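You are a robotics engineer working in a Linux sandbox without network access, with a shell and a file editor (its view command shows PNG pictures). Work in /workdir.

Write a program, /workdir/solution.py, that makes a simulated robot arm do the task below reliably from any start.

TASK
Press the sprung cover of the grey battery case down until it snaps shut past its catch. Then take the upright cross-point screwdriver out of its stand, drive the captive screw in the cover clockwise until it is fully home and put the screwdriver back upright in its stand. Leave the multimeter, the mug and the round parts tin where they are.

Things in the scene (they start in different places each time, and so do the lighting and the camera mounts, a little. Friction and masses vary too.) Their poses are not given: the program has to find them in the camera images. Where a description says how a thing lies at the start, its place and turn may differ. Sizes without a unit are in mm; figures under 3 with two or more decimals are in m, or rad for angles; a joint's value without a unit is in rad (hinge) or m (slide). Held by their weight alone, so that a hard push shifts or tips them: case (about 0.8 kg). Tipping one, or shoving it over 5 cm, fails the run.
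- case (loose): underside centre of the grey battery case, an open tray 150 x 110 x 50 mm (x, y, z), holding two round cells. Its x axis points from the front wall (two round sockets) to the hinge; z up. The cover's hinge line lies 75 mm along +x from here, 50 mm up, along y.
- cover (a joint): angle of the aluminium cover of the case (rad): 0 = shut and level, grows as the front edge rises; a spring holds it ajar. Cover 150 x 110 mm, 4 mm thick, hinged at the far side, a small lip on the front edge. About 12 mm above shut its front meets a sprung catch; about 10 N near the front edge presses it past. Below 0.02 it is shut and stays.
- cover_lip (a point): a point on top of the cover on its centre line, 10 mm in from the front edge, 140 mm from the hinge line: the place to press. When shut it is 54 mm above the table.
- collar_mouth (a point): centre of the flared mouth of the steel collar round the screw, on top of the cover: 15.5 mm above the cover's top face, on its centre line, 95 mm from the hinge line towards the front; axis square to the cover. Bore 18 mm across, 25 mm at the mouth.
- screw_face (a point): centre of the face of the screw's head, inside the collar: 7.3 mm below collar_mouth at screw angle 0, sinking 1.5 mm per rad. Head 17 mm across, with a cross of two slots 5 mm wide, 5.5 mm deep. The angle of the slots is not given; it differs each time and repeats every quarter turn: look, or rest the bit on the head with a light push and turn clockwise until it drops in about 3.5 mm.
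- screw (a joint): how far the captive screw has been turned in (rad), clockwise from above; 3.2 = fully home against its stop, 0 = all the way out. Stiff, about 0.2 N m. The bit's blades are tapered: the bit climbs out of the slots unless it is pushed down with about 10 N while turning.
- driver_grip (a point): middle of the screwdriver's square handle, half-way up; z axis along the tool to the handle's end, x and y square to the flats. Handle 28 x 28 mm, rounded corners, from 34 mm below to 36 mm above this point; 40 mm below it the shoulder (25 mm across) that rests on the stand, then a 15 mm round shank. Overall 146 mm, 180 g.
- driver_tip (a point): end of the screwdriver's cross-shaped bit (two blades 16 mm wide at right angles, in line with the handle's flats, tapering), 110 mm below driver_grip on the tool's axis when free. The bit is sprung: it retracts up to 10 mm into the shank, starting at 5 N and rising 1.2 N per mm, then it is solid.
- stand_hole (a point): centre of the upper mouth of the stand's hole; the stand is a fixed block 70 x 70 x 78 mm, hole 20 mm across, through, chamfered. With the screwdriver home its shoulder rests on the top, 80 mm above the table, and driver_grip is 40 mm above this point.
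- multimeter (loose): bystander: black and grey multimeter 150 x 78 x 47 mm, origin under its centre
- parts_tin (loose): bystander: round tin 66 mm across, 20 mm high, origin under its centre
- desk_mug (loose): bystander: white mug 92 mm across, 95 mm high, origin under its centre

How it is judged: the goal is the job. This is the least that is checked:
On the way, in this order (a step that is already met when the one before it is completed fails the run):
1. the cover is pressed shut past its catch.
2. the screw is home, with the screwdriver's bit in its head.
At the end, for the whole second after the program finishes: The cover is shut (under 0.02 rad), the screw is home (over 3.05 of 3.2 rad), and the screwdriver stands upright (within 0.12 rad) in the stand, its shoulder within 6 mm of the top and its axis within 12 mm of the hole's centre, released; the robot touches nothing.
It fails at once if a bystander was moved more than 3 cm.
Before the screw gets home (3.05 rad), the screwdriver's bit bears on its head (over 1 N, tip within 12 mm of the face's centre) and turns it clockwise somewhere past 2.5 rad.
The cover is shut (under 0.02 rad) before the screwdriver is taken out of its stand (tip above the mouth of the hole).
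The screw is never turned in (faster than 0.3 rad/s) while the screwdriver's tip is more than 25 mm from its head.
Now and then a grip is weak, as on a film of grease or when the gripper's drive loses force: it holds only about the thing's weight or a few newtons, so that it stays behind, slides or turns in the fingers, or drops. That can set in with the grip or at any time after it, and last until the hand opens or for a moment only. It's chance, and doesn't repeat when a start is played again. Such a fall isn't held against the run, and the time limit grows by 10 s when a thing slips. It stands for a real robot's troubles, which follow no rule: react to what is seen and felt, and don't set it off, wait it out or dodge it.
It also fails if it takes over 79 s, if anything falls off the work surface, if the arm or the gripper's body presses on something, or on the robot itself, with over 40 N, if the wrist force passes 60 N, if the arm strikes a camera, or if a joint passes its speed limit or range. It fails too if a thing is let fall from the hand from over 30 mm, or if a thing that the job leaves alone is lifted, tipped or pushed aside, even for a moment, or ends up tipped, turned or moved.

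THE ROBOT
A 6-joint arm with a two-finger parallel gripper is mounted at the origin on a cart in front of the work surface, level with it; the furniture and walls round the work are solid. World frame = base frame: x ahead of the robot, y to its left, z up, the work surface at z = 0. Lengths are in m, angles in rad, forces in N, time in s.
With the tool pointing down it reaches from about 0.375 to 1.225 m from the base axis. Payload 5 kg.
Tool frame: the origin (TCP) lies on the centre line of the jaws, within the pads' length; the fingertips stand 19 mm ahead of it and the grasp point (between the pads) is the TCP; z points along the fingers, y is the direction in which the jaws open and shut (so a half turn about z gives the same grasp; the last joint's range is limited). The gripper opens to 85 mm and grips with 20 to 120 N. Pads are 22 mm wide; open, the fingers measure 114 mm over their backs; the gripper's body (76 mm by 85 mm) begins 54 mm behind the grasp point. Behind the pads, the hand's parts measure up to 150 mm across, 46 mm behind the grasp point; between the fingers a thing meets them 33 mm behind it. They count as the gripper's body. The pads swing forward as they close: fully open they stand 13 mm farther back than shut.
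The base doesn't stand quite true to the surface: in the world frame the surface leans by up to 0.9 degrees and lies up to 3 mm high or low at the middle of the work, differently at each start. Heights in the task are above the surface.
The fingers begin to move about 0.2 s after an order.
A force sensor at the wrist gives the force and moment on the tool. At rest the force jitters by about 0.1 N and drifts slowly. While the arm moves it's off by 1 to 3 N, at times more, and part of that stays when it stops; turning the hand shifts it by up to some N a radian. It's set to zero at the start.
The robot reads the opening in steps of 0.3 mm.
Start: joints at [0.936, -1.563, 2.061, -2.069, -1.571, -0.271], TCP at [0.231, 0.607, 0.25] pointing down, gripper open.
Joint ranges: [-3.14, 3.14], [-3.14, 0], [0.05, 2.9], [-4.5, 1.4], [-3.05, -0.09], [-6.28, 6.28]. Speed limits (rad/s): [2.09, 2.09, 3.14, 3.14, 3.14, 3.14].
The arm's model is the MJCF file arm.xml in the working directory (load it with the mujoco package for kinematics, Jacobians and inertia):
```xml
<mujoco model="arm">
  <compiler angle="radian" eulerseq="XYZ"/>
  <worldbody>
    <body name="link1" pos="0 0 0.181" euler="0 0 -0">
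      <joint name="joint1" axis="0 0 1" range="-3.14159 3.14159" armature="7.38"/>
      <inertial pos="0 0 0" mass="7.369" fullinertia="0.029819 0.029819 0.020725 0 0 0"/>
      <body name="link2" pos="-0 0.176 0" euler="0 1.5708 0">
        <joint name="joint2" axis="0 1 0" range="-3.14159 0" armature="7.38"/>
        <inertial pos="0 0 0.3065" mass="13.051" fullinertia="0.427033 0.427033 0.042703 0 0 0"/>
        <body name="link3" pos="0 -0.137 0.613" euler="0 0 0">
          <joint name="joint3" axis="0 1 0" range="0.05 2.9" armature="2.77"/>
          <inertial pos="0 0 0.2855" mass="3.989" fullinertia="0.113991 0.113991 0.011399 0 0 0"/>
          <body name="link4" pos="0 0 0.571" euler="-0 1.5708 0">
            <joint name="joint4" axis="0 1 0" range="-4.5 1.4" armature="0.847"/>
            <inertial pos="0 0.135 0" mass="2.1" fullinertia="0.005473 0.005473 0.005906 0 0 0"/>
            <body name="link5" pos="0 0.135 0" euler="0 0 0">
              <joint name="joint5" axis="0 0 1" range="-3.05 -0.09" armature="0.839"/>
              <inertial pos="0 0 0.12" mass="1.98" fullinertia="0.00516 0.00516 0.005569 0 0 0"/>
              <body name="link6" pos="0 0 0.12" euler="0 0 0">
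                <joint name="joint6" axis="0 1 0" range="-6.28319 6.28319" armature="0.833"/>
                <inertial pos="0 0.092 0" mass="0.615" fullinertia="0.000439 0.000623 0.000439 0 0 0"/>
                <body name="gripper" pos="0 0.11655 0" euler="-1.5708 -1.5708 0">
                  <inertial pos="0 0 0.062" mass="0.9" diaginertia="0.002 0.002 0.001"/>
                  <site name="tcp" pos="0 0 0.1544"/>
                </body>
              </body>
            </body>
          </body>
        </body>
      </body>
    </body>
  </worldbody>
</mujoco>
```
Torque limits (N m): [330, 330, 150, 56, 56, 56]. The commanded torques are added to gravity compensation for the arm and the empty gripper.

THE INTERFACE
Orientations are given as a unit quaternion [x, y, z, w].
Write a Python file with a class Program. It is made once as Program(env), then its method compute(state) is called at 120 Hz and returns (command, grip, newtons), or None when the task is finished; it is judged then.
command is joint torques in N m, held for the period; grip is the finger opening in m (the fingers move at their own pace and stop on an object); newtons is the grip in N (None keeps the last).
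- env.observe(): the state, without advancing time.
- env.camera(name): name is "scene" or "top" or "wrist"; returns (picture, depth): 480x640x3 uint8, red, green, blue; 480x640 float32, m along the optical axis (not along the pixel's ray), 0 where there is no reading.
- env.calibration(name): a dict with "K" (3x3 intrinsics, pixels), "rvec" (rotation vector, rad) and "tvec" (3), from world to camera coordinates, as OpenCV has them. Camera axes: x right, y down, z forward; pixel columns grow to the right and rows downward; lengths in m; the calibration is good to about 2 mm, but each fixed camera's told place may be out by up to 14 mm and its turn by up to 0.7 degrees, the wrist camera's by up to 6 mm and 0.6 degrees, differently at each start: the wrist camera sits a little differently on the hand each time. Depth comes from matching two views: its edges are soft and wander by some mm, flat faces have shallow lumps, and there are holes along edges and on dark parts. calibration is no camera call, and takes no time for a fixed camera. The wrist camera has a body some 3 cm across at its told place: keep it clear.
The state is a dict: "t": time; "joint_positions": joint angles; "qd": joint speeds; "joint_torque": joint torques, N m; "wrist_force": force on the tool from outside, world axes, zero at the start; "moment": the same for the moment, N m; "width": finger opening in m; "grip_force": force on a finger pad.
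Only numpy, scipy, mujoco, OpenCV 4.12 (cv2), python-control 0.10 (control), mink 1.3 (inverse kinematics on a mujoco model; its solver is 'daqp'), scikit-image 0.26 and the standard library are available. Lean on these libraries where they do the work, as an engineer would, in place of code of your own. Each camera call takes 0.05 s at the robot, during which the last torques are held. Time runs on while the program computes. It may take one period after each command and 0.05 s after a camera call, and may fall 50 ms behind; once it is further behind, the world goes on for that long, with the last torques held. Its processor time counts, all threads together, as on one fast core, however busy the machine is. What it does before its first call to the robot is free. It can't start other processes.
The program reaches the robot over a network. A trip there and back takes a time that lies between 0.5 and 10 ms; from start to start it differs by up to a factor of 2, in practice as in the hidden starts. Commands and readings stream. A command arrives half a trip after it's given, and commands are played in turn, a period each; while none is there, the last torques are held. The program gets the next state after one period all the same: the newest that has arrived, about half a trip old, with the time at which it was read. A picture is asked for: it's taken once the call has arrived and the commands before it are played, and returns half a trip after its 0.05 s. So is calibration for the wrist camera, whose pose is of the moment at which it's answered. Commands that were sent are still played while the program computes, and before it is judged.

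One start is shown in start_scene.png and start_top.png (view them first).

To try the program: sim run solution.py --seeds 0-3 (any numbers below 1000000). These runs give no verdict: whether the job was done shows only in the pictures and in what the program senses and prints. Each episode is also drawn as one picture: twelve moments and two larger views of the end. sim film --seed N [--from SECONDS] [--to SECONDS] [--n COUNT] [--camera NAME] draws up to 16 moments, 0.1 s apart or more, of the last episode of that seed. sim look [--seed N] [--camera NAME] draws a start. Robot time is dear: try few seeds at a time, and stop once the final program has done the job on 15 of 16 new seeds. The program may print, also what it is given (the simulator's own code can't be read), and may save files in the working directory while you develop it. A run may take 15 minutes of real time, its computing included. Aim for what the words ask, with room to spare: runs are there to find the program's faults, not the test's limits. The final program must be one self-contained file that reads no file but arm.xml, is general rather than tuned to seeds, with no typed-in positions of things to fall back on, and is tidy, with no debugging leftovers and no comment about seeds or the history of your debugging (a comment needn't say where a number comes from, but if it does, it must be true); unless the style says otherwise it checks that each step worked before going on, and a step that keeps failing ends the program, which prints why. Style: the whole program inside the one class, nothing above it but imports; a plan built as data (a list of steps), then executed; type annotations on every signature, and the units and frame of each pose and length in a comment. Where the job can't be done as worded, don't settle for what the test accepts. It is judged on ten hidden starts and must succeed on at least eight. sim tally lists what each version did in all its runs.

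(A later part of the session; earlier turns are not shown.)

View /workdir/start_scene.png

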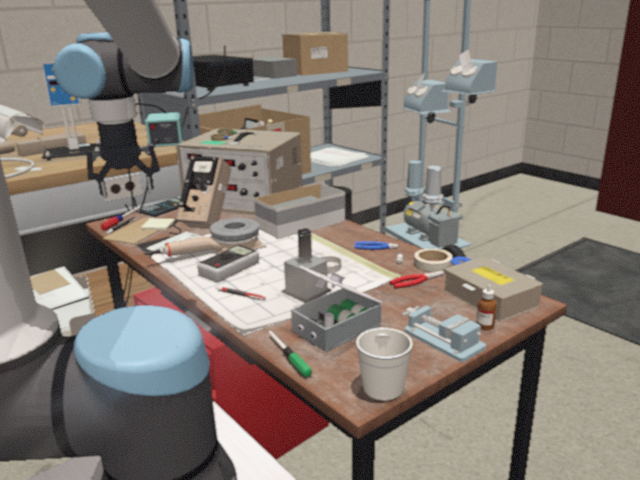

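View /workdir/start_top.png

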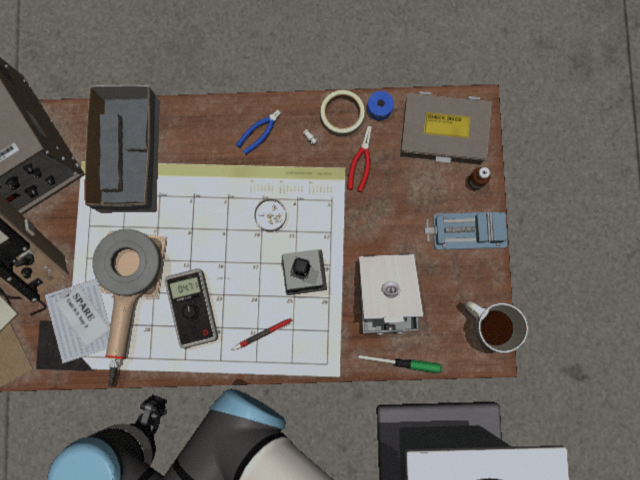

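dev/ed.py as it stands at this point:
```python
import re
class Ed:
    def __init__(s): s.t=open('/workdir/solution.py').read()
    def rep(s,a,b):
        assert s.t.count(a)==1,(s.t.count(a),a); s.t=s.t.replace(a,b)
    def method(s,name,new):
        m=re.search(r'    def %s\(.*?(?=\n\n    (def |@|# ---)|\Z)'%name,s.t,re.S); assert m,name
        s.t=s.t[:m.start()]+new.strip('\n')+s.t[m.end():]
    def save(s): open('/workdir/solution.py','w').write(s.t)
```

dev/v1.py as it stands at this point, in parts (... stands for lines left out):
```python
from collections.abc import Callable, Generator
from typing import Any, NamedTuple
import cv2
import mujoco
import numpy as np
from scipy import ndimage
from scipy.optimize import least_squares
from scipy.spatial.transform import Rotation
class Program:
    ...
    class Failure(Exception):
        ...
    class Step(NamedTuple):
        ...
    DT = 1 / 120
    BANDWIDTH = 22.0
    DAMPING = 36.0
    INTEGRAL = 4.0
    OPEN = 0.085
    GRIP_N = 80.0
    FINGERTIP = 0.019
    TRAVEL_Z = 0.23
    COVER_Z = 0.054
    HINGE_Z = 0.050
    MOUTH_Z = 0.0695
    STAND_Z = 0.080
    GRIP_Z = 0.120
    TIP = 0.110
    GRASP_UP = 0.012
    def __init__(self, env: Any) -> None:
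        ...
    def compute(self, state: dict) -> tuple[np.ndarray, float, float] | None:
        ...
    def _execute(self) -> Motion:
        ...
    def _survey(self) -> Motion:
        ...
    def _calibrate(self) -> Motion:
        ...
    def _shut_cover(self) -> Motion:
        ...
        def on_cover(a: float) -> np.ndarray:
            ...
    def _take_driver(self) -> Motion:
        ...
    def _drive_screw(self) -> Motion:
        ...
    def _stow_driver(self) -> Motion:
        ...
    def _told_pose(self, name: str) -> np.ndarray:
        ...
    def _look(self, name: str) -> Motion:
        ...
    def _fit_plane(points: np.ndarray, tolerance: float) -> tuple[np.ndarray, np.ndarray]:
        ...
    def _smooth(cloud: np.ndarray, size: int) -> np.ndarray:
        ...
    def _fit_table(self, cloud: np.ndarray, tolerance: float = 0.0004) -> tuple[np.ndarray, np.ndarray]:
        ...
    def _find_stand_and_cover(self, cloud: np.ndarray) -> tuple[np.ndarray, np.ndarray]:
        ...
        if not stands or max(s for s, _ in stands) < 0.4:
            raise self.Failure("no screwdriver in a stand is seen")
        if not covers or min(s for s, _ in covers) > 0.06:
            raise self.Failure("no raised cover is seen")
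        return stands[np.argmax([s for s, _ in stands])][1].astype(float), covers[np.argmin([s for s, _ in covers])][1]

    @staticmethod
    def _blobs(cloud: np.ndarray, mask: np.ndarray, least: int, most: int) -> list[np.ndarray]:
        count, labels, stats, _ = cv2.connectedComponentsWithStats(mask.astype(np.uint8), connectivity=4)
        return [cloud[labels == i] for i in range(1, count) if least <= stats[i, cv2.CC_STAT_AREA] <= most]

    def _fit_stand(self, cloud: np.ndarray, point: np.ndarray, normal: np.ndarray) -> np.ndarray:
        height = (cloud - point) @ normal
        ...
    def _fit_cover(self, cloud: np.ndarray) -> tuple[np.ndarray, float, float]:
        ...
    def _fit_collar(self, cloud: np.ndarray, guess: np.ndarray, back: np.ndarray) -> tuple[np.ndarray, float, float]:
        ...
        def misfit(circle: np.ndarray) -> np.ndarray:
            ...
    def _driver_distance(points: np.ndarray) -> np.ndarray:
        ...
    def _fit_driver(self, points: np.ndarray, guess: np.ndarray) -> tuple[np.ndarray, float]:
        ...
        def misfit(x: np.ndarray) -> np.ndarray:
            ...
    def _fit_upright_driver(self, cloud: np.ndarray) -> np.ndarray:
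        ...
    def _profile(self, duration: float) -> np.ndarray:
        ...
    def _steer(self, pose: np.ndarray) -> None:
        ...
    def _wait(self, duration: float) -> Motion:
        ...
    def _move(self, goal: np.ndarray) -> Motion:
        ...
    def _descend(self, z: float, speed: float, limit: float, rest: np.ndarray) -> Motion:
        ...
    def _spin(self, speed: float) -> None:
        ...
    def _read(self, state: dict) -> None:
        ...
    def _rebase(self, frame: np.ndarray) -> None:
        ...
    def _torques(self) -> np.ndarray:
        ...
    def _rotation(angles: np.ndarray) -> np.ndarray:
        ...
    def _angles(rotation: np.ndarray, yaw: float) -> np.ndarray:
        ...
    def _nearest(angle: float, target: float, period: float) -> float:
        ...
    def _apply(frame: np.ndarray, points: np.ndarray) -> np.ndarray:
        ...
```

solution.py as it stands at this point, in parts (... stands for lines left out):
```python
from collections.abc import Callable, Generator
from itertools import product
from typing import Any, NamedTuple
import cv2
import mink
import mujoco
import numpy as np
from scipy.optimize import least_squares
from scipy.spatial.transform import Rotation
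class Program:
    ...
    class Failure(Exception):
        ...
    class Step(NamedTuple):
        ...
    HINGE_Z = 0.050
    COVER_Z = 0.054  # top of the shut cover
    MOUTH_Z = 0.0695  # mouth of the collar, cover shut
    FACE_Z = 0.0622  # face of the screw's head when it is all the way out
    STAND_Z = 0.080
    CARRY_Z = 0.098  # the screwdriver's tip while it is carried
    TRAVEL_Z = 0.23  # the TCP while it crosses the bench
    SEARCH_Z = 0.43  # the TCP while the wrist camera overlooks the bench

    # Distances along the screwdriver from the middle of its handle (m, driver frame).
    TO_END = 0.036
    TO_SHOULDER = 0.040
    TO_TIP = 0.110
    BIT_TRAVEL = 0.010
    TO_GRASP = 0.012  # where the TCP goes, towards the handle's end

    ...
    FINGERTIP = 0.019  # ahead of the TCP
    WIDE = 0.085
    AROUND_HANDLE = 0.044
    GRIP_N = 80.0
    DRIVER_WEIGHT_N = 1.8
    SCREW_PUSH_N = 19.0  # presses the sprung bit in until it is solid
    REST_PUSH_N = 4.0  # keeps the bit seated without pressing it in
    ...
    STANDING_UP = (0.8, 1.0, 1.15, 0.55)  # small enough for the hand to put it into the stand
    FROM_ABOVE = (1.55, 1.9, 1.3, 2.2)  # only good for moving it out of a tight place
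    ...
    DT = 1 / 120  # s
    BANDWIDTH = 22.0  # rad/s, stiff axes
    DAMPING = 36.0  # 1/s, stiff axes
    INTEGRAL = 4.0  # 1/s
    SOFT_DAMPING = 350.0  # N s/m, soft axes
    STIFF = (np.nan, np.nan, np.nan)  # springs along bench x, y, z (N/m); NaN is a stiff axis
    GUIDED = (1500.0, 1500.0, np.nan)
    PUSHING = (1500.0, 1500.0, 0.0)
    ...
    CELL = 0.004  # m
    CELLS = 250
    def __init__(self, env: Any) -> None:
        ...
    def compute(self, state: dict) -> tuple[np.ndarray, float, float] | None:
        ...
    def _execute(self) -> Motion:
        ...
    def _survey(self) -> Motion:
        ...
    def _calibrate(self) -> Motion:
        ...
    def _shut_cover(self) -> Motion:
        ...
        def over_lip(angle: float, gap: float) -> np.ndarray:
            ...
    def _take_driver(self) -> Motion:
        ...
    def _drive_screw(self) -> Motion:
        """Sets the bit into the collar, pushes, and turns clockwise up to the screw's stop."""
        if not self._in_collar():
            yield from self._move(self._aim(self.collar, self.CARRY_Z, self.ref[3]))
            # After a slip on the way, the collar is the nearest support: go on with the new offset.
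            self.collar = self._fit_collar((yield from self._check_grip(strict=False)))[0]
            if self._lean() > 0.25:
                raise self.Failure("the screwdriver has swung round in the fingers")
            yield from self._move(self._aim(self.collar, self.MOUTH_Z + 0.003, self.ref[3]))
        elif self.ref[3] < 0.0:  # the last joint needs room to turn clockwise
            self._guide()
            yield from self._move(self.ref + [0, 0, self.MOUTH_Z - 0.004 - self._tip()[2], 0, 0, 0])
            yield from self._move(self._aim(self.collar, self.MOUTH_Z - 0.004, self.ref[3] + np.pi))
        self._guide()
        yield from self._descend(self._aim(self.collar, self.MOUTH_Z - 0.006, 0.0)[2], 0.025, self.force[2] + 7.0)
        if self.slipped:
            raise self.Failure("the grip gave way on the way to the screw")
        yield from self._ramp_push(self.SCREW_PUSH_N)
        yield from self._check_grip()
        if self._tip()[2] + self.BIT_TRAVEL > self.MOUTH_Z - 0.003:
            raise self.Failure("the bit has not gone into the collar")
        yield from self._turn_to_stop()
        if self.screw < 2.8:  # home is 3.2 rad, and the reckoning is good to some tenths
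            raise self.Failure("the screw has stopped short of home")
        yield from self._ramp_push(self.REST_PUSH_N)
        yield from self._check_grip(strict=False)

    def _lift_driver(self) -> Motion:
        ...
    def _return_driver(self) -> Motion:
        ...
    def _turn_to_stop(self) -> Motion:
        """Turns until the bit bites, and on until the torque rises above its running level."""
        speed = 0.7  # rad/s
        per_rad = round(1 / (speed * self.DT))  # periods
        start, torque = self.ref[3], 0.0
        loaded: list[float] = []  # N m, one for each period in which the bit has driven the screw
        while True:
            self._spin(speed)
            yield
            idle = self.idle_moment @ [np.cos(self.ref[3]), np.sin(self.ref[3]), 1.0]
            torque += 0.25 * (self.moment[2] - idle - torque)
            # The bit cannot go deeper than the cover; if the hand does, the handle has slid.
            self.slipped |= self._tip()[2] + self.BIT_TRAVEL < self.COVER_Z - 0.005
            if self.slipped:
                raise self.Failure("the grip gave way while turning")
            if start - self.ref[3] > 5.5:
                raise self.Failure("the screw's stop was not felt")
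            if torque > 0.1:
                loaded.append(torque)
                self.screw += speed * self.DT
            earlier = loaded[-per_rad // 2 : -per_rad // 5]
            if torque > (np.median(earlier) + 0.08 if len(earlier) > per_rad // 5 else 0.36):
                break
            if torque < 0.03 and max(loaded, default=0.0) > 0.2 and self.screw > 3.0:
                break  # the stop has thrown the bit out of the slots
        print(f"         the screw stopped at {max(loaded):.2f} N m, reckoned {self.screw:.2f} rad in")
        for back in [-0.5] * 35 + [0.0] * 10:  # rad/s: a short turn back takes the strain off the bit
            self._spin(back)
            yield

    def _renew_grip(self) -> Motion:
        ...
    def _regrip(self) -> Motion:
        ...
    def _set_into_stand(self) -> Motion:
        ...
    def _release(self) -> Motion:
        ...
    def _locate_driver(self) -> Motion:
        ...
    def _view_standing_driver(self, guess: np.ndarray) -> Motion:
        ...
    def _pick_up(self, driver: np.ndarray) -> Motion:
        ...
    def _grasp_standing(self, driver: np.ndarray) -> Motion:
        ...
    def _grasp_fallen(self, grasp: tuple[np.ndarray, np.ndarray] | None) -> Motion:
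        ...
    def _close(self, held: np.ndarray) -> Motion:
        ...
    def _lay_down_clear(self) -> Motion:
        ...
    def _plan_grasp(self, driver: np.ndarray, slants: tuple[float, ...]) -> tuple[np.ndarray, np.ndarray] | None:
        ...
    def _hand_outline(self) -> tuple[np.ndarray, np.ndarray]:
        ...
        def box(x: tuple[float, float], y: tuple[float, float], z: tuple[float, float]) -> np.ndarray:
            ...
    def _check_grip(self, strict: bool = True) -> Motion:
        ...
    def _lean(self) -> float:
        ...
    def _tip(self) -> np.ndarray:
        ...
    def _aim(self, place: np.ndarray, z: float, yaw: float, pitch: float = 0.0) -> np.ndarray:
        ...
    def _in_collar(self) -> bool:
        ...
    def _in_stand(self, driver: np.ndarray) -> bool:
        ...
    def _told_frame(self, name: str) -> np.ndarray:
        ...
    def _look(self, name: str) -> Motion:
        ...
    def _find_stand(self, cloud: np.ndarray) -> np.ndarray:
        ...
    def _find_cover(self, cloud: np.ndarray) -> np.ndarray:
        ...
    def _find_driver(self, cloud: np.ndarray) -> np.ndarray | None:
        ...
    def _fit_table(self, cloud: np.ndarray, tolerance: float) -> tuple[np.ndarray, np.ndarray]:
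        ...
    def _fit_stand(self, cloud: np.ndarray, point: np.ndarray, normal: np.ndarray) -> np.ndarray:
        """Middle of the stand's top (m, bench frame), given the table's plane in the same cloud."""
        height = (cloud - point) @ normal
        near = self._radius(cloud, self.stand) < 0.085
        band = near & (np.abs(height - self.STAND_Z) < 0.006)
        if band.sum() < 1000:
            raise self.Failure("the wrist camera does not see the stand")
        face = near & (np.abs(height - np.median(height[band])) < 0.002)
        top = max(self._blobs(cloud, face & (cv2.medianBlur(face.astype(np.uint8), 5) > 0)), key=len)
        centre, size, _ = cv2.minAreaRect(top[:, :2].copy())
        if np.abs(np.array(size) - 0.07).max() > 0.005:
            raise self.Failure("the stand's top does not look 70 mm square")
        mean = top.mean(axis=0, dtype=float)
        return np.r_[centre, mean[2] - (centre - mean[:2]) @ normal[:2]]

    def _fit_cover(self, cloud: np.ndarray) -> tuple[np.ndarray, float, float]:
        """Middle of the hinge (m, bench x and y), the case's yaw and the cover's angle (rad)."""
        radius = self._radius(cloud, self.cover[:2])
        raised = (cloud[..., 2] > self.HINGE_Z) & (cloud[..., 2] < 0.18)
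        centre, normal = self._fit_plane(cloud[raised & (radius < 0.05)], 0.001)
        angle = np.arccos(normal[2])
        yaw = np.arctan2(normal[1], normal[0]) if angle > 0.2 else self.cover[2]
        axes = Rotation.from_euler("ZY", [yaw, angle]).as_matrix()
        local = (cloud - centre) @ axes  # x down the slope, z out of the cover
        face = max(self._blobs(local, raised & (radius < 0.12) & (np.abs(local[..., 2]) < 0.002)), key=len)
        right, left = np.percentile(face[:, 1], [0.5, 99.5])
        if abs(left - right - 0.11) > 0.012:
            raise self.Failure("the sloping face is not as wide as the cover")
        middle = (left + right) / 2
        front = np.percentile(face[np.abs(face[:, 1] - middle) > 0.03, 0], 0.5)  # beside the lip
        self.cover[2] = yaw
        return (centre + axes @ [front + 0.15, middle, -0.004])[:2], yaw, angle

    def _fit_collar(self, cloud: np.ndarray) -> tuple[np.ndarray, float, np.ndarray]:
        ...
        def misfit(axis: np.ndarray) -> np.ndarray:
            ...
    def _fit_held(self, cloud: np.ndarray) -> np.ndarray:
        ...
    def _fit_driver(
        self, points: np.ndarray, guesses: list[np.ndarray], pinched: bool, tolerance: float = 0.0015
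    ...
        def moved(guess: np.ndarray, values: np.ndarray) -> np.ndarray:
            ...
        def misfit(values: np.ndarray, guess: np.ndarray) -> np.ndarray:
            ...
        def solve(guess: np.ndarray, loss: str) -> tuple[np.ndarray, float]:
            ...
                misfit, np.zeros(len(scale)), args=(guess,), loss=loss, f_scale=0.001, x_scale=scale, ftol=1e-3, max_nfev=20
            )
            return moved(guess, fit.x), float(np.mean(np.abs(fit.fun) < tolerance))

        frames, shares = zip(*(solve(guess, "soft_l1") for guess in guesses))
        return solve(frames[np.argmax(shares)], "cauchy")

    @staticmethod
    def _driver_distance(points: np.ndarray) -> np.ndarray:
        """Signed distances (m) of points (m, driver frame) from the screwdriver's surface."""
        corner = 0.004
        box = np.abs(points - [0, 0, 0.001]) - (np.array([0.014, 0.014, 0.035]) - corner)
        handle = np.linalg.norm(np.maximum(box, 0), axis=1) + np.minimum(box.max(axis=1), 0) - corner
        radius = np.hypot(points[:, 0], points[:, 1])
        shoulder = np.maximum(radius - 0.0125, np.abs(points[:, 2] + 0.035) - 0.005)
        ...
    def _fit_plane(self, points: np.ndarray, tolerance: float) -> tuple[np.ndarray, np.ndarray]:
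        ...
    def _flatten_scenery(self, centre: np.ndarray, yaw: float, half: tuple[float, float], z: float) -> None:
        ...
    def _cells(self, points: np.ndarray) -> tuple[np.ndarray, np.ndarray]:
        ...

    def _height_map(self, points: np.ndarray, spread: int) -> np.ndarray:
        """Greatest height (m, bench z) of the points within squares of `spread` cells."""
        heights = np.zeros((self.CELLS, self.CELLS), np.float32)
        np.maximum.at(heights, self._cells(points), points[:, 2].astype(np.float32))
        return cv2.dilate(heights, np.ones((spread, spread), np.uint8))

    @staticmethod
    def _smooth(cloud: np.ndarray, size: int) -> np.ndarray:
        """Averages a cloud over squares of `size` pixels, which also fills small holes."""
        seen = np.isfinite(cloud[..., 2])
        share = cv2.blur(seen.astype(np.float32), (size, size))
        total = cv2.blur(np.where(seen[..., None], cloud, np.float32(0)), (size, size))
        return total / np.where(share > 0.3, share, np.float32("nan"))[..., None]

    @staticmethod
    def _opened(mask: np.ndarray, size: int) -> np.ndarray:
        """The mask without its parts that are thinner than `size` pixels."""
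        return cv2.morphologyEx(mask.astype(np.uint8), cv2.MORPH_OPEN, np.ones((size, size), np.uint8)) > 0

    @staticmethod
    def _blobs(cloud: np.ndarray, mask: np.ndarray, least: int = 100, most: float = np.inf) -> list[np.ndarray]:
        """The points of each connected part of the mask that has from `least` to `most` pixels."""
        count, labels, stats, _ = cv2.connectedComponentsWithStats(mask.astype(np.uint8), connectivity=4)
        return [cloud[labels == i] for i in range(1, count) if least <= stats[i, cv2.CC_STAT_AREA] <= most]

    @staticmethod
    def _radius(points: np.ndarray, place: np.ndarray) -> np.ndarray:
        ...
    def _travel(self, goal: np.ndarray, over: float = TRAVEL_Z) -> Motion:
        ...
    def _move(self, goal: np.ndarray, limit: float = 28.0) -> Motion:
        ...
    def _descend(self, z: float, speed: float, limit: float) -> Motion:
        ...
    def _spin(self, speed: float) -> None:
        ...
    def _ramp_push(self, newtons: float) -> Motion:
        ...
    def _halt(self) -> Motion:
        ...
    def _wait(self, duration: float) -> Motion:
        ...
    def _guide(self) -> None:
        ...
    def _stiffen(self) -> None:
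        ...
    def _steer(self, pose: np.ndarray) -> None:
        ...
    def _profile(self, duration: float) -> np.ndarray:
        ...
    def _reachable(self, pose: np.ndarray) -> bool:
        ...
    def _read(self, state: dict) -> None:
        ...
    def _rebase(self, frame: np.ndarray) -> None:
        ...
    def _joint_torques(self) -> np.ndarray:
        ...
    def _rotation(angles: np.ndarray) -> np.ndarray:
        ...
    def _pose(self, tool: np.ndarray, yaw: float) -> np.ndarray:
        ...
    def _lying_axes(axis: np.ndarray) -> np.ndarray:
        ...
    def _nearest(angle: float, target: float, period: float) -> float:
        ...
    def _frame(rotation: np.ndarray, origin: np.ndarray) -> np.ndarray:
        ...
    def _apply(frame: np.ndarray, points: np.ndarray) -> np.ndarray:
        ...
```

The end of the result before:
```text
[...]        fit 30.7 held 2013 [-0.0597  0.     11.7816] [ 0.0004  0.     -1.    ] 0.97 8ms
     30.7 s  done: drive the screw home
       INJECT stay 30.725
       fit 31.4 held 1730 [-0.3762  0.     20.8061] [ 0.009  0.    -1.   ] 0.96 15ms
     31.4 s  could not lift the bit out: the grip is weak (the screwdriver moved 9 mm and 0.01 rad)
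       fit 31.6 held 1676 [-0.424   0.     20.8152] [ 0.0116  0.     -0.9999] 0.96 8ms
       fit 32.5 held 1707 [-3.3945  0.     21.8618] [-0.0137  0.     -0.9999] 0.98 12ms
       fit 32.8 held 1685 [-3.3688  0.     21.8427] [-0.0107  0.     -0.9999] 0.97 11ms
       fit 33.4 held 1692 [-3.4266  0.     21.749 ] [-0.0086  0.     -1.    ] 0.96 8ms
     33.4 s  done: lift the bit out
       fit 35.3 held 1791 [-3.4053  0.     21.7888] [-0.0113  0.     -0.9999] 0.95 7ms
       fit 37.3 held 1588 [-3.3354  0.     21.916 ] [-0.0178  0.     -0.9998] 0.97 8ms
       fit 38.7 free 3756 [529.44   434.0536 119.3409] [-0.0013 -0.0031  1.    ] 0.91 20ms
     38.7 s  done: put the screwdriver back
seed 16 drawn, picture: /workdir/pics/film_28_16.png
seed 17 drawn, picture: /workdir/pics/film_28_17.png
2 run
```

```bash
cd /workdir; cat > dev/e8.py <<'E'
from ed import Ed
e=Ed()
e.rep("""        if self.screw < 2.8:  # home is 3.2 rad, and the reckoning is good to some tenths
            raise self.Failure("the screw has stopped short of home")
        yield from self._ramp_push(self.REST_PUSH_N)
        yield from self._check_grip(strict=False)
""","""        if self.screw < self.SCREW_HOME:
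            raise self.Failure("the screw has stopped short of home")
        yield from self._ramp_push(self.REST_PUSH_N)
        yield from self._check_grip()  # a slip could have passed for the stop
""")
e.rep("self.screw > 3.0:","self.screw > self.SCREW_HOME:")
e.rep("    # Distances along the screwdriver","    SCREW_HOME = 3.05  # rad\n    SCREW_LEAD = 0.0015  # m per rad\n\n    # Distances along the screwdriver")
e.rep("/ 0.0015\n","/ self.SCREW_LEAD\n")
e.rep("top = max(self._blobs(cloud, face & (cv2.medianBlur(face.astype(np.uint8), 5) > 0)), key=len)","top = self._largest_blob(cloud, face & (cv2.medianBlur(face.astype(np.uint8), 5) > 0))")
e.rep("face = max(self._blobs(local, raised & (radius < 0.12) & (np.abs(local[..., 2]) < 0.002)), key=len)","face = self._largest_blob(local, raised & (radius < 0.12) & (np.abs(local[..., 2]) < 0.002))")
e.rep("least: int = 100, most: float = np.inf","least: int, most: int")
e.rep("""    @staticmethod
    def _radius(""",'''    def _largest_blob(self, cloud: np.ndarray, mask: np.ndarray) -> np.ndarray:
        """The points of the mask's largest connected part."""
        blobs = self._blobs(cloud, mask, 500, mask.size)
        if not blobs:
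            raise self.Failure("a face that should be in view is not")
        return max(blobs, key=len)

    @staticmethod
    def _radius(''')
e.save()
E
python dev/e8.py; sed -n 1,520p solution.py
```

```text
from collections.abc import Callable, Generator
from itertools import product
from typing import Any, NamedTuple

import cv2
import mink
import mujoco
import numpy as np
from scipy.optimize import least_squares
from scipy.spatial.transform import Rotation


class Program:
    """Shuts the battery case, drives its captive screw home and puts the screwdriver back.

    Units: m, rad, s, N and N m throughout.
    Frames:
      bench   z = 0 on the work surface, z up. It is the world frame until the surface is measured.
      tool    origin at the TCP, z along the fingers, y along the jaws' travel.
      driver  origin at the middle of the screwdriver's handle, z towards the handle's end.
    A "pose" is [x, y, z, yaw, pitch, roll] of the TCP in the bench frame; with pitch and roll
    at 0 the hand points down, and yaw is not wrapped. A "frame" is a 4 x 4 transform.
    A "cloud" is a picture of points (rows x columns x 3) in the bench frame, NaN in the holes.
    Whatever takes time is a generator that yields once per control period.
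    """

    Motion = Generator[None, None, Any]

    class Failure(Exception):
        """A check did not pass; the message says why."""

    class Step(NamedTuple):
        """One line of the plan. The remedy runs before every try but the first."""

        name: str
        action: Callable[[], Generator]
        tries: int
        remedy: Callable[[], Generator] | None = None

    # Heights above the work surface (m, bench frame).
    HINGE_Z = 0.050
    COVER_Z = 0.054  # top of the shut cover
    MOUTH_Z = 0.0695  # mouth of the collar, cover shut
    FACE_Z = 0.0622  # face of the screw's head when it is all the way out
    STAND_Z = 0.080
    CARRY_Z = 0.098  # the screwdriver's tip while it is carried
    TRAVEL_Z = 0.23  # the TCP while it crosses the bench
    SEARCH_Z = 0.43  # the TCP while the wrist camera overlooks the bench

    SCREW_HOME = 3.05  # rad
    SCREW_LEAD = 0.0015  # m per rad

    # Distances along the screwdriver from the middle of its handle (m, driver frame).
    TO_END = 0.036
    TO_SHOULDER = 0.040
    TO_TIP = 0.110
    BIT_TRAVEL = 0.010
    TO_GRASP = 0.012  # where the TCP goes, towards the handle's end

    # The hand: lengths in m (tool frame), forces in N.
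    FINGERTIP = 0.019  # ahead of the TCP
    WIDE = 0.085
    AROUND_HANDLE = 0.044
    GRIP_N = 80.0
    DRIVER_WEIGHT_N = 1.8
    SCREW_PUSH_N = 19.0  # presses the sprung bit in until it is solid
    REST_PUSH_N = 4.0  # keeps the bit seated without pressing it in

    # Angles between the fingers and a fallen screwdriver (rad).
    STANDING_UP = (0.8, 1.0, 1.15, 0.55)  # small enough for the hand to put it into the stand
    FROM_ABOVE = (1.55, 1.9, 1.3, 2.2)  # only good for moving it out of a tight place

    # Control.
    DT = 1 / 120  # s
    BANDWIDTH = 22.0  # rad/s, stiff axes
    DAMPING = 36.0  # 1/s, stiff axes
    INTEGRAL = 4.0  # 1/s
    SOFT_DAMPING = 350.0  # N s/m, soft axes
    STIFF = (np.nan, np.nan, np.nan)  # springs along bench x, y, z (N/m); NaN is a stiff axis
    GUIDED = (1500.0, 1500.0, np.nan)
    PUSHING = (1500.0, 1500.0, 0.0)

    # Height maps: square grids in the bench frame, centred on the stand.
    CELL = 0.004  # m
    CELLS = 250

    def __init__(self, env: Any) -> None:
        self.env = env
        self.model = mujoco.MjModel.from_xml_path("arm.xml")
        self.model.opt.gravity[:] = 0.0  # the robot compensates gravity itself
        self.data = mujoco.MjData(self.model)
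        self.bench = np.eye(4)  # bench frame in the world frame
        self.idle_moment = np.zeros(3)  # N m about z when unloaded: factors of cos yaw, sin yaw and 1
        self.picture = np.zeros((480, 640, 3), np.uint8)  # the colours of the last cloud
        self.rays: dict[str, np.ndarray] = {}  # per camera: each pixel's ray at 1 m depth
        self._read(env.observe())
        self.mount = np.linalg.inv(self.tcp) @ self._told_frame("wrist")  # wrist camera, tool frame

        self.ref = self._pose(self.tcp, 0.0)  # commanded pose, then its rate and acceleration
        self.rate = np.zeros(6)
        self.accel = np.zeros(6)
        self.trim = np.zeros(6)  # N m per joint: the integral term
        self.springs = self.STIFF
        self.push = 0.0  # N, downwards
        self.coasting = False
        self.opening = self.WIDE  # m

        self.stand = np.zeros(2)  # the stand's hole (m, bench x and y)
        self.cover = np.zeros(3)  # rough middle (m, bench x and y) and yaw (rad) of the cover
        self.collar = np.zeros(2)  # the collar's axis (m, bench x and y)
        self.screw = 0.0  # rad: how far the screw is in, from its depth and the turning since
        self.scenery = np.zeros((0, 3))  # points on everything but the screwdriver (m, bench frame)
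        self.obstacles = np.zeros((0, 3))  # the same, from the wrist camera, round a fallen screwdriver
        self.resting: np.ndarray | None = None  # driver frame in the bench frame, if it stands free
        self.held: np.ndarray | None = None  # driver frame in the tool frame, if it is in the hand
        self.span = 0.0  # m: the opening at which the present grip was taken
        self.slipped = False  # whether the present grip has given way
        self.regrips = 0  # how often it has been renewed on the spot

        self.plan = [
            self.Step("find the case and the stand", self._survey, 3),
            self.Step("calibrate the wrist's sensors", self._calibrate, 3),
            self.Step("shut the cover", self._shut_cover, 3),
            self.Step("take the screwdriver", self._take_driver, 4),
            self.Step("drive the screw home", self._drive_screw, 4, self._take_driver),
            self.Step("lift the bit out", self._lift_driver, 4, self._renew_grip),
            self.Step("put the screwdriver back", self._return_driver, 4),
        ]
        self.runner = self._execute()

    def compute(self, state: dict) -> tuple[np.ndarray, float, float] | None:
        """Advances the plan by a period; returns joint torques (N m), opening (m) and grip (N)."""
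        self._read(state)
        try:
            if self.held is not None and state["width"] < 0.02:
                self.held = None
                self.runner.throw(self.Failure("the screwdriver has left the fingers"))
            else:
                if self.held is not None:
                    self.slipped |= abs(state["width"] - self.span) > 0.003 or state["grip_force"] < self.GRIP_N / 2
                next(self.runner)
        except StopIteration:
            return None
        return self._joint_torques(), self.opening, self.GRIP_N

    def _execute(self) -> Motion:
        """Runs the plan in order, and ends the program at a step that keeps failing."""
        for step in self.plan:
            for attempt in range(step.tries):
                try:
                    if attempt:
                        yield from self._halt()
                        if step.remedy:
                            yield from step.remedy()
                    yield from step.action()
                    print(f"{self.state['t']:5.1f} s  done: {step.name}")
                    break
                except self.Failure as why:
                    print(f"{self.state['t']:5.1f} s  could not {step.name}: {why}")
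            else:
                print(f"Giving up: could not {step.name} in {step.tries} tries.")
                self.held = None
                yield from self._halt()
                return

    # ------------------------------------------------------------------ steps

    def _survey(self) -> Motion:
        """Finds the stand and the raised cover roughly, from the top camera."""
        cloud = yield from self._look("top")
        point, normal = self._fit_table(cloud, 0.002)
        cloud[..., 2] = (cloud - point) @ normal
        fine = self._smooth(cloud, 3)
        self.stand = self._find_stand(fine)
        self.cover = self._find_cover(self._smooth(cloud, 7))
        self.scenery = fine[np.isfinite(fine[..., 2])]

    def _calibrate(self) -> Motion:
        """Views the stand from opposite sides, which separates the camera's error from the scene.

        The half turn between the views also shows how the moment sensor's zero shifts with yaw.
        """
        views, idle = [], []
        for yaw in (np.pi / 2, 3 * np.pi / 2):
            for _ in self._travel(np.r_[self.stand, self.TRAVEL_Z, yaw, 0, 0]):
                idle.append([np.cos(self.ref[3]), np.sin(self.ref[3]), 1.0, self.moment[2]])
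                yield
            cloud = yield from self._look("wrist")
            point, normal = self._fit_table(cloud, 0.0004)
            views.append((self.tcp, normal, self._fit_stand(cloud, point, normal)))
        (tool, normal, _), (_, opposite, _) = views
        up = (normal + opposite) / np.linalg.norm(normal + opposite)
        mount = self.mount.copy()
        mount[:3, :3] = Rotation.from_rotvec(np.cross(normal, up) @ tool[:3, :3]).as_matrix() @ mount[:3, :3]
        first, second = (self._apply(at @ mount @ np.linalg.inv(at @ self.mount), seen) for at, _, seen in views)
        shift = (second - first) / 2 @ tool[:3, :3]  # m, tool frame
        if np.linalg.norm(shift) > 0.012 or up[2] < np.cos(0.03):
            raise self.Failure("the two views of the stand disagree")
        mount[:2, 3] += shift[:2]
        self.mount = mount
        self.idle_moment = np.linalg.lstsq(np.array(idle)[:, :3], np.array(idle)[:, 3], rcond=None)[0]

        top = (first + second) / 2
        level = Rotation.from_rotvec(np.cross([0, 0, 1], up)).as_matrix()
        self._rebase(self._frame(level, top - level @ np.r_[top[:2], self.STAND_Z]))
        self.cover[:2] += top[:2] - self.stand
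        self.scenery[:, :2] += top[:2] - self.stand
        self.stand = top[:2]
        self.resting = self._frame(np.eye(3), np.r_[self.stand, self.STAND_Z + self.TO_SHOULDER])
        self._flatten_scenery(self.stand, 0.0, (0.035, 0.035), self.STAND_Z)

    def _shut_cover(self) -> Motion:
        """Presses the cover shut with closed fingers, then checks it and finds the collar."""
        self.opening = self.WIDE
        yield from self._travel(np.r_[self.cover[:2], self.TRAVEL_Z, self.cover[2] + 1.5 * np.pi, 0, 0])
        hinge, yaw, ajar = self._fit_cover((yield from self._look("wrist")))
        back = np.array([np.cos(yaw), np.sin(yaw)])  # from the front edge to the hinge

        def over_lip(angle: float, gap: float) -> np.ndarray:
            """Pose with the fingertips `gap` (m) above the cover's lip at `angle` (rad)."""
            reach = 0.137 * np.cos(angle) - 0.01 * np.sin(angle)  # on a slope the front finger leads
            z = self.COVER_Z + 0.137 * np.sin(angle) + self.FINGERTIP + gap
            return np.r_[hinge - reach * back, z, yaw + 1.5 * np.pi, 0, 0]

        self.opening = 0.0
        yield from self._travel(over_lip(ajar, 0.02))
        rest = self.force[2]
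        for u in self._profile(1.5):
            self._steer(over_lip(ajar + u * (0.12 - ajar), 0.02 * (1 - u) ** 4))
            yield
        self._guide()
        if not (yield from self._descend(over_lip(0.0, -0.012)[2], 0.015, rest + 24.0)):
            raise self.Failure("the fingers missed the cover")
        felt = self.tcp[2, 3] - self.FINGERTIP  # the cover's top (m, bench z)
        yield from self._move(self.ref + [0, 0, 0.03, 0, 0, 0])
        self._stiffen()

        self.opening = self.WIDE
        self.collar = hinge - 0.095 * back
        camera = self._rotation(self.ref[3:]) @ self.mount[:3, 3]
        yield from self._travel(np.r_[self.collar - camera[:2], 0.2, self.ref[3:]], 0.2)
        cloud = yield from self._look("wrist")
        self.collar, seen, normal = self._fit_collar(cloud)
        if abs(normal[:2] @ back) > 0.02 or abs(seen - self.COVER_Z) > 0.004:
            raise self.Failure("the cover has not stayed shut")
        # Seen from straight above, the highest part of the head is its face, between the slots.
        radius = self._radius(cloud, self.collar)
        face = np.percentile(cloud[(radius > 0.004) & (radius < 0.0075), 2], 85) - seen + self.COVER_Z
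        self.screw = (self.FACE_Z - face) / self.SCREW_LEAD
        # The touch settles the one thing the two views left open: the camera's height on the hand.
        self.mount[2, 3] += seen - felt
        self._rebase(self._frame(np.eye(3), np.array([0, 0, felt - self.COVER_Z])))
        self._flatten_scenery(hinge - 0.08 * back, yaw, (0.095, 0.065), self.COVER_Z)

    def _take_driver(self) -> Motion:
        """Ends with a sound grip in line with the screwdriver, which is raised or in the collar."""
        yield from self._renew_grip()
        if self._lean() > 0.25 or self.span > 0.031:  # no grip to turn a screw with
            yield from self._set_into_stand()
            yield from self._renew_grip()
        if not self._in_collar():
            yield from self._lift_driver()
            if self.slipped:
                raise self.Failure("the screwdriver slipped as it was lifted")

    def _drive_screw(self) -> Motion:
        """Sets the bit into the collar, pushes, and turns clockwise up to the screw's stop."""
        if not self._in_collar():
            yield from self._move(self._aim(self.collar, self.CARRY_Z, self.ref[3]))
            # After a slip on the way, the collar is the nearest support: go on with the new offset.
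            self.collar = self._fit_collar((yield from self._check_grip(strict=False)))[0]
            if self._lean() > 0.25:
                raise self.Failure("the screwdriver has swung round in the fingers")
            yield from self._move(self._aim(self.collar, self.MOUTH_Z + 0.003, self.ref[3]))
        elif self.ref[3] < 0.0:  # the last joint needs room to turn clockwise
            self._guide()
            yield from self._move(self.ref + [0, 0, self.MOUTH_Z - 0.004 - self._tip()[2], 0, 0, 0])
            yield from self._move(self._aim(self.collar, self.MOUTH_Z - 0.004, self.ref[3] + np.pi))
        self._guide()
        yield from self._descend(self._aim(self.collar, self.MOUTH_Z - 0.006, 0.0)[2], 0.025, self.force[2] + 7.0)
        if self.slipped:
            raise self.Failure("the grip gave way on the way to the screw")
        yield from self._ramp_push(self.SCREW_PUSH_N)
        yield from self._check_grip()
        if self._tip()[2] + self.BIT_TRAVEL > self.MOUTH_Z - 0.003:
            raise self.Failure("the bit has not gone into the collar")
        yield from self._turn_to_stop()
        if self.screw < self.SCREW_HOME:
            raise self.Failure("the screw has stopped short of home")
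        yield from self._ramp_push(self.REST_PUSH_N)
        yield from self._check_grip()  # a slip could have passed for the stop

    def _lift_driver(self) -> Motion:
        """Draws the screwdriver out of what it stands in, and measures whether it has come along."""
        if self.slipped:
            raise self.Failure("the grip is weak")
        self._guide()
        if self._in_collar():  # a first check while the collar can still take it back
            yield from self._move(self.ref + [0, 0, 0.01, 0, 0, 0])
            yield from self._check_grip()
        rise = self.CARRY_Z - self._tip()[2]
        if rise > 0:
            yield from self._move(self.ref + np.r_[rise * (self.tcp @ self.held)[:3, 2], 0, 0, 0])
        self._stiffen()
        yield from self._check_grip(strict=False)

    def _return_driver(self) -> Motion:
        """Puts the screwdriver into its stand from wherever it is, and looks that it stands there."""
        if self.held is None:
            driver = yield from self._locate_driver()
            if self._in_stand(driver):
                return
            yield from self._pick_up(driver)
        yield from self._set_into_stand()
        if not self._in_stand((yield from self._locate_driver())):
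            raise self.Failure("the screwdriver is not seated in its stand")

    # ------------------------------------------------------------------ handling the screwdriver

    def _turn_to_stop(self) -> Motion:
        """Turns until the bit bites, and on until the torque rises above its running level."""
        speed = 0.7  # rad/s
        per_rad = round(1 / (speed * self.DT))  # periods
        start, torque = self.ref[3], 0.0
        loaded: list[float] = []  # N m, one for each period in which the bit has driven the screw
        while True:
            self._spin(speed)
            yield
            idle = self.idle_moment @ [np.cos(self.ref[3]), np.sin(self.ref[3]), 1.0]
            torque += 0.25 * (self.moment[2] - idle - torque)
            # The bit cannot go deeper than the cover; if the hand does, the handle has slid.
            self.slipped |= self._tip()[2] + self.BIT_TRAVEL < self.COVER_Z - 0.005
            if self.slipped:
                raise self.Failure("the grip gave way while turning")
            if start - self.ref[3] > 5.5:
                raise self.Failure("the screw's stop was not felt")
            if torque > 0.1:
                loaded.append(torque)
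                self.screw += speed * self.DT
            earlier = loaded[-per_rad // 2 : -per_rad // 5]
            if torque > (np.median(earlier) + 0.08 if len(earlier) > per_rad // 5 else 0.36):
                break
            if torque < 0.03 and max(loaded, default=0.0) > 0.2 and self.screw > self.SCREW_HOME:
                break  # the stop has thrown the bit out of the slots
        print(f"         the screw stopped at {max(loaded):.2f} N m, reckoned {self.screw:.2f} rad in")
        for back in [-0.5] * 35 + [0.0] * 10:  # rad/s: a short turn back takes the strain off the bit
            self._spin(back)
            yield

    def _renew_grip(self) -> Motion:
        """Takes a fresh grip: on the spot if the collar bears the screwdriver, else by way of the stand."""
        if self.held is not None:
            yield from self._check_grip(strict=False)
            if self._in_collar() and self.regrips < 2:
                self.regrips += 1
                yield from self._regrip()
                return
            yield from self._set_into_stand()
        yield from self._pick_up((yield from self._locate_driver()))

    def _regrip(self) -> Motion:
        """Opens the fingers and shuts them again, too briefly for the screwdriver to topple."""
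        self._guide()
        yield from self._descend(self.ref[2] + self.COVER_Z - self._tip()[2], 0.02, self.force[2] + 3.0)
        self.opening = self.AROUND_HANDLE
        yield from self._wait(0.12)
        self.opening = 0.0
        yield from self._wait(0.5)
        self.span, self.slipped = self.state["width"], False
        self.held = self._fit_held((yield from self._look("wrist")))

    def _set_into_stand(self) -> Motion:
        """Lowers the screwdriver into the stand's hole, however it lies in the hand, and lets go."""
        self._stiffen()
        if np.linalg.norm(self._tip()[:2] - self.stand) > 0.004 or self._tip()[2] > self.STAND_Z:
            yield from self._move(self.ref + [0, 0, max(0.0, self.CARRY_Z - self._tip()[2]), 0, 0, 0])
            yaw = self.ref[3]
            if self._lean() > 0.4:  # the hand will lean: to the side, away from the arm
                side = np.arctan2(self.stand[1], self.stand[0]) - np.copysign(np.pi / 2, -self.held[0, 2])
                yaw = self._nearest(side, np.clip(yaw, -1.5, 2.2), 2 * np.pi)
                yield from self._move(np.r_[self.stand, self.ref[2], yaw, 0, 0])
            yield from self._move(self._aim(self.stand, self.CARRY_Z, yaw))
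            yield from self._check_grip(strict=False)
            yield from self._move(self._aim(self.stand, self.STAND_Z + 0.004, yaw))
        seated = self.ref[2] + self.STAND_Z + self.TO_SHOULDER - self.TO_TIP - self._tip()[2]  # TCP, bench z
        rest = self.force[2]
        self._guide()
        if not (yield from self._descend(seated + 0.005, 0.06, rest + 7.0)):
            yield from self._descend(seated - 0.003, 0.015, rest + 4.0)
        yield from self._check_grip(strict=False)
        if (self.tcp @ self.held)[2, 3] - self.TO_SHOULDER > self.STAND_Z + 0.008:
            yield from self._move(self.ref + [0, 0, self.CARRY_Z - self._tip()[2], 0, 0, 0])
            raise self.Failure("the screwdriver did not go down the stand's hole")
        yield from self._release()

    def _release(self) -> Motion:
        """Opens the fingers from round the standing screwdriver and draws the hand back."""
        self.resting = self.tcp @ self.held
        self.held, self.opening = None, self.AROUND_HANDLE
        yield from self._wait(0.5)
        if self.state["width"] < self.AROUND_HANDLE - 0.005:
            raise self.Failure("the fingers did not open")
        self._stiffen()
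        yield from self._move(self.ref + np.r_[-0.065 * self.tcp[:3, 2], 0, 0, 0])

    def _locate_driver(self) -> Motion:
        """Returns the driver frame in the bench frame: looks where it was left, else all over."""
        self.opening = self.WIDE
        if self.resting is not None:
            driver = yield from self._view_standing_driver(self.resting)
            if driver is not None:
                return driver
        self.resting = None
        middle = (self.stand + self.collar) / 2
        yaw = self._nearest(0.0, np.clip(self.ref[3], 0.0, np.pi), np.pi)
        for turn in (0.0, np.pi / 2):
            yield from self._travel(np.r_[middle, self.SEARCH_Z, yaw + turn, 0, 0])
            driver = self._find_driver((yield from self._look("wrist")))
            if driver is not None and driver[2, 2] > np.cos(0.5):
                driver = yield from self._view_standing_driver(driver)
            if driver is not None:
                return driver
        raise self.Failure("the screwdriver is nowhere to be seen")

    def _view_standing_driver(self, guess: np.ndarray) -> Motion:
        """Returns the driver frame seen close to `guess` (both in the bench frame), or None."""
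        end = guess[:3, 3] + self.TO_END * guess[:3, 2]
        z = end[2] + 0.05
        yield from self._travel(np.r_[end[:2], z, self.ref[3], 0, 0], z)
        cloud = yield from self._look("wrist")
        near = np.hypot(cloud[..., 0] - end[0], cloud[..., 1] - end[1]) < 0.04
        points = cloud[near & (cloud[..., 2] > self.STAND_Z + 0.008) & (cloud[..., 2] < end[2] + 0.015)]
        if len(points) < 500:
            return None
        turned = guess @ self._frame(Rotation.from_euler("z", np.pi / 4).as_matrix(), np.zeros(3))
        driver, share = self._fit_driver(points, [guess, turned], False)
        self.resting = driver if share > 0.65 else None
        return self.resting

    def _pick_up(self, driver: np.ndarray) -> Motion:
        """Grips the screwdriver (`driver`: its frame in the bench frame) so that it can be stood up."""
        if driver[2, 2] > np.cos(0.5):
            yield from self._grasp_standing(driver)
            return
        grasp = self._plan_grasp(driver, self.STANDING_UP)
        if grasp is None:
            yield from self._grasp_fallen(self._plan_grasp(driver, self.FROM_ABOVE))
            yield from self._lay_down_clear()
            grasp = self._plan_grasp((yield from self._locate_driver()), self.STANDING_UP)
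        yield from self._grasp_fallen(grasp)

    def _grasp_standing(self, driver: np.ndarray) -> Motion:
        """Grips a standing screwdriver (`driver`: its frame in the bench frame) from its end."""
        flats = np.arctan2(driver[1, 0], driver[0, 0])
        if self._in_stand(driver):  # the stand keeps it more upright than the camera can tell
            driver = self._frame(Rotation.from_euler("z", flats).as_matrix(), driver[:3, 3])
        yaw = self._nearest(flats, np.clip(self.ref[3], 0.8, 4.4), np.pi / 2)  # room to turn clockwise
        hand = self._frame(self._rotation(np.array([yaw - flats, 0, 0])), np.array([0, 0, self.TO_GRASP]))
        pose = self._pose(driver @ hand, yaw)
        before = pose + np.r_[0.06 * driver[:3, 2], 0, 0, 0]
        self.opening = self.AROUND_HANDLE
        yield from self._travel(before, before[2])
        yield from self._move(pose, 12.0)
        yield from self._close(np.linalg.inv(hand))
        self.held = self._fit_held((yield from self._look("wrist")))

    def _grasp_fallen(self, grasp: tuple[np.ndarray, np.ndarray] | None) -> Motion:
        """Carries out a grasp from `_plan_grasp` and raises the hand, pointing down."""
        if grasp is None:
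            raise self.Failure("there is no room for the hand at the fallen screwdriver")
        pose, held = grasp
        above, near = np.r_[pose[:2], self.TRAVEL_Z, pose[3], 0, 0], np.r_[pose[:2], 0.17, pose[3:]]
        self.opening = self.AROUND_HANDLE
        yield from self._move(above)
        yield from self._move(near)
        yield from self._move(pose + [0, 0, 0.012, 0, 0, 0], 12.0)
        yield from self._descend(pose[2], 0.025, self.force[2] + 6.0)
        yield from self._close(held)
        yield from self._move(near)
        self._stiffen()
        yield from self._move(above)
        self.held = self._fit_held((yield from self._look("wrist")))

    def _close(self, held: np.ndarray) -> Motion:
        """Shuts the fingers on the handle; `held` is the driver frame expected in the tool frame."""
        self._guide()
        self.opening = 0.0
        yield from self._wait(0.6)
        if not 0.025 < self.state["width"] < 0.039:  # from across the flats to across the corners
            self.opening = self.AROUND_HANDLE
            yield from self._wait(0.5)
            raise self.Failure("the fingers did not close on the handle")
        self.held, self.resting, self.span = held, None, self.state["width"]
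        self.slipped, self.regrips = False, 0

    def _lay_down_clear(self) -> Motion:
        """Lays the screwdriver on the largest bare patch, turned so that it can be stood up."""
        seen = self._height_map(self.obstacles + [0, 0, 1], 3)  # raised by 1 m: unseen cells stay at 0
        room = cv2.distanceTransform((np.abs(seen - 1) < 0.007).astype(np.uint8), cv2.DIST_L2, 3)
        places = self.obstacles[self._radius(self.obstacles, np.zeros(2)) > 0.45]
        place = places[room[self._cells(places)].argmax(), :2]
        for yaw in np.clip(self.ref[3], -1.5, 2.2) + np.array([0, 1, -1, 2, -2, 3, -3, 4]) * np.pi / 4:
            ahead = np.array([np.cos(yaw), np.sin(yaw), 0])  # towards the tip
            driver = self._frame(self._lying_axes(-ahead), np.r_[place, 0.014] - 0.037 * ahead)
            if self._plan_grasp(driver, self.STANDING_UP) is not None:
                break
        else:
            raise self.Failure("there is no bare patch to lay the screwdriver on")
        pose = self._aim(place + 0.073 * ahead[:2], 0.014, yaw, -np.pi / 2)
        yield from self._move(np.r_[pose[:2], self.TRAVEL_Z, pose[3:]])
        yield from self._move(pose + [0, 0, 0.012, 0, 0, 0], 12.0)
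        self._guide()
        yield from self._descend(pose[2] - 0.005, 0.02, self.force[2] + 4.0)
        yield from self._release()
        self.resting = None

    def _plan_grasp(self, driver: np.ndarray, slants: tuple[float, ...]) -> tuple[np.ndarray, np.ndarray] | None:
        """Pose for gripping a fallen screwdriver, and its frame in the tool frame; None without room.

        `driver` is its frame in the bench frame; `slants` are angles (rad) between the fingers and
```

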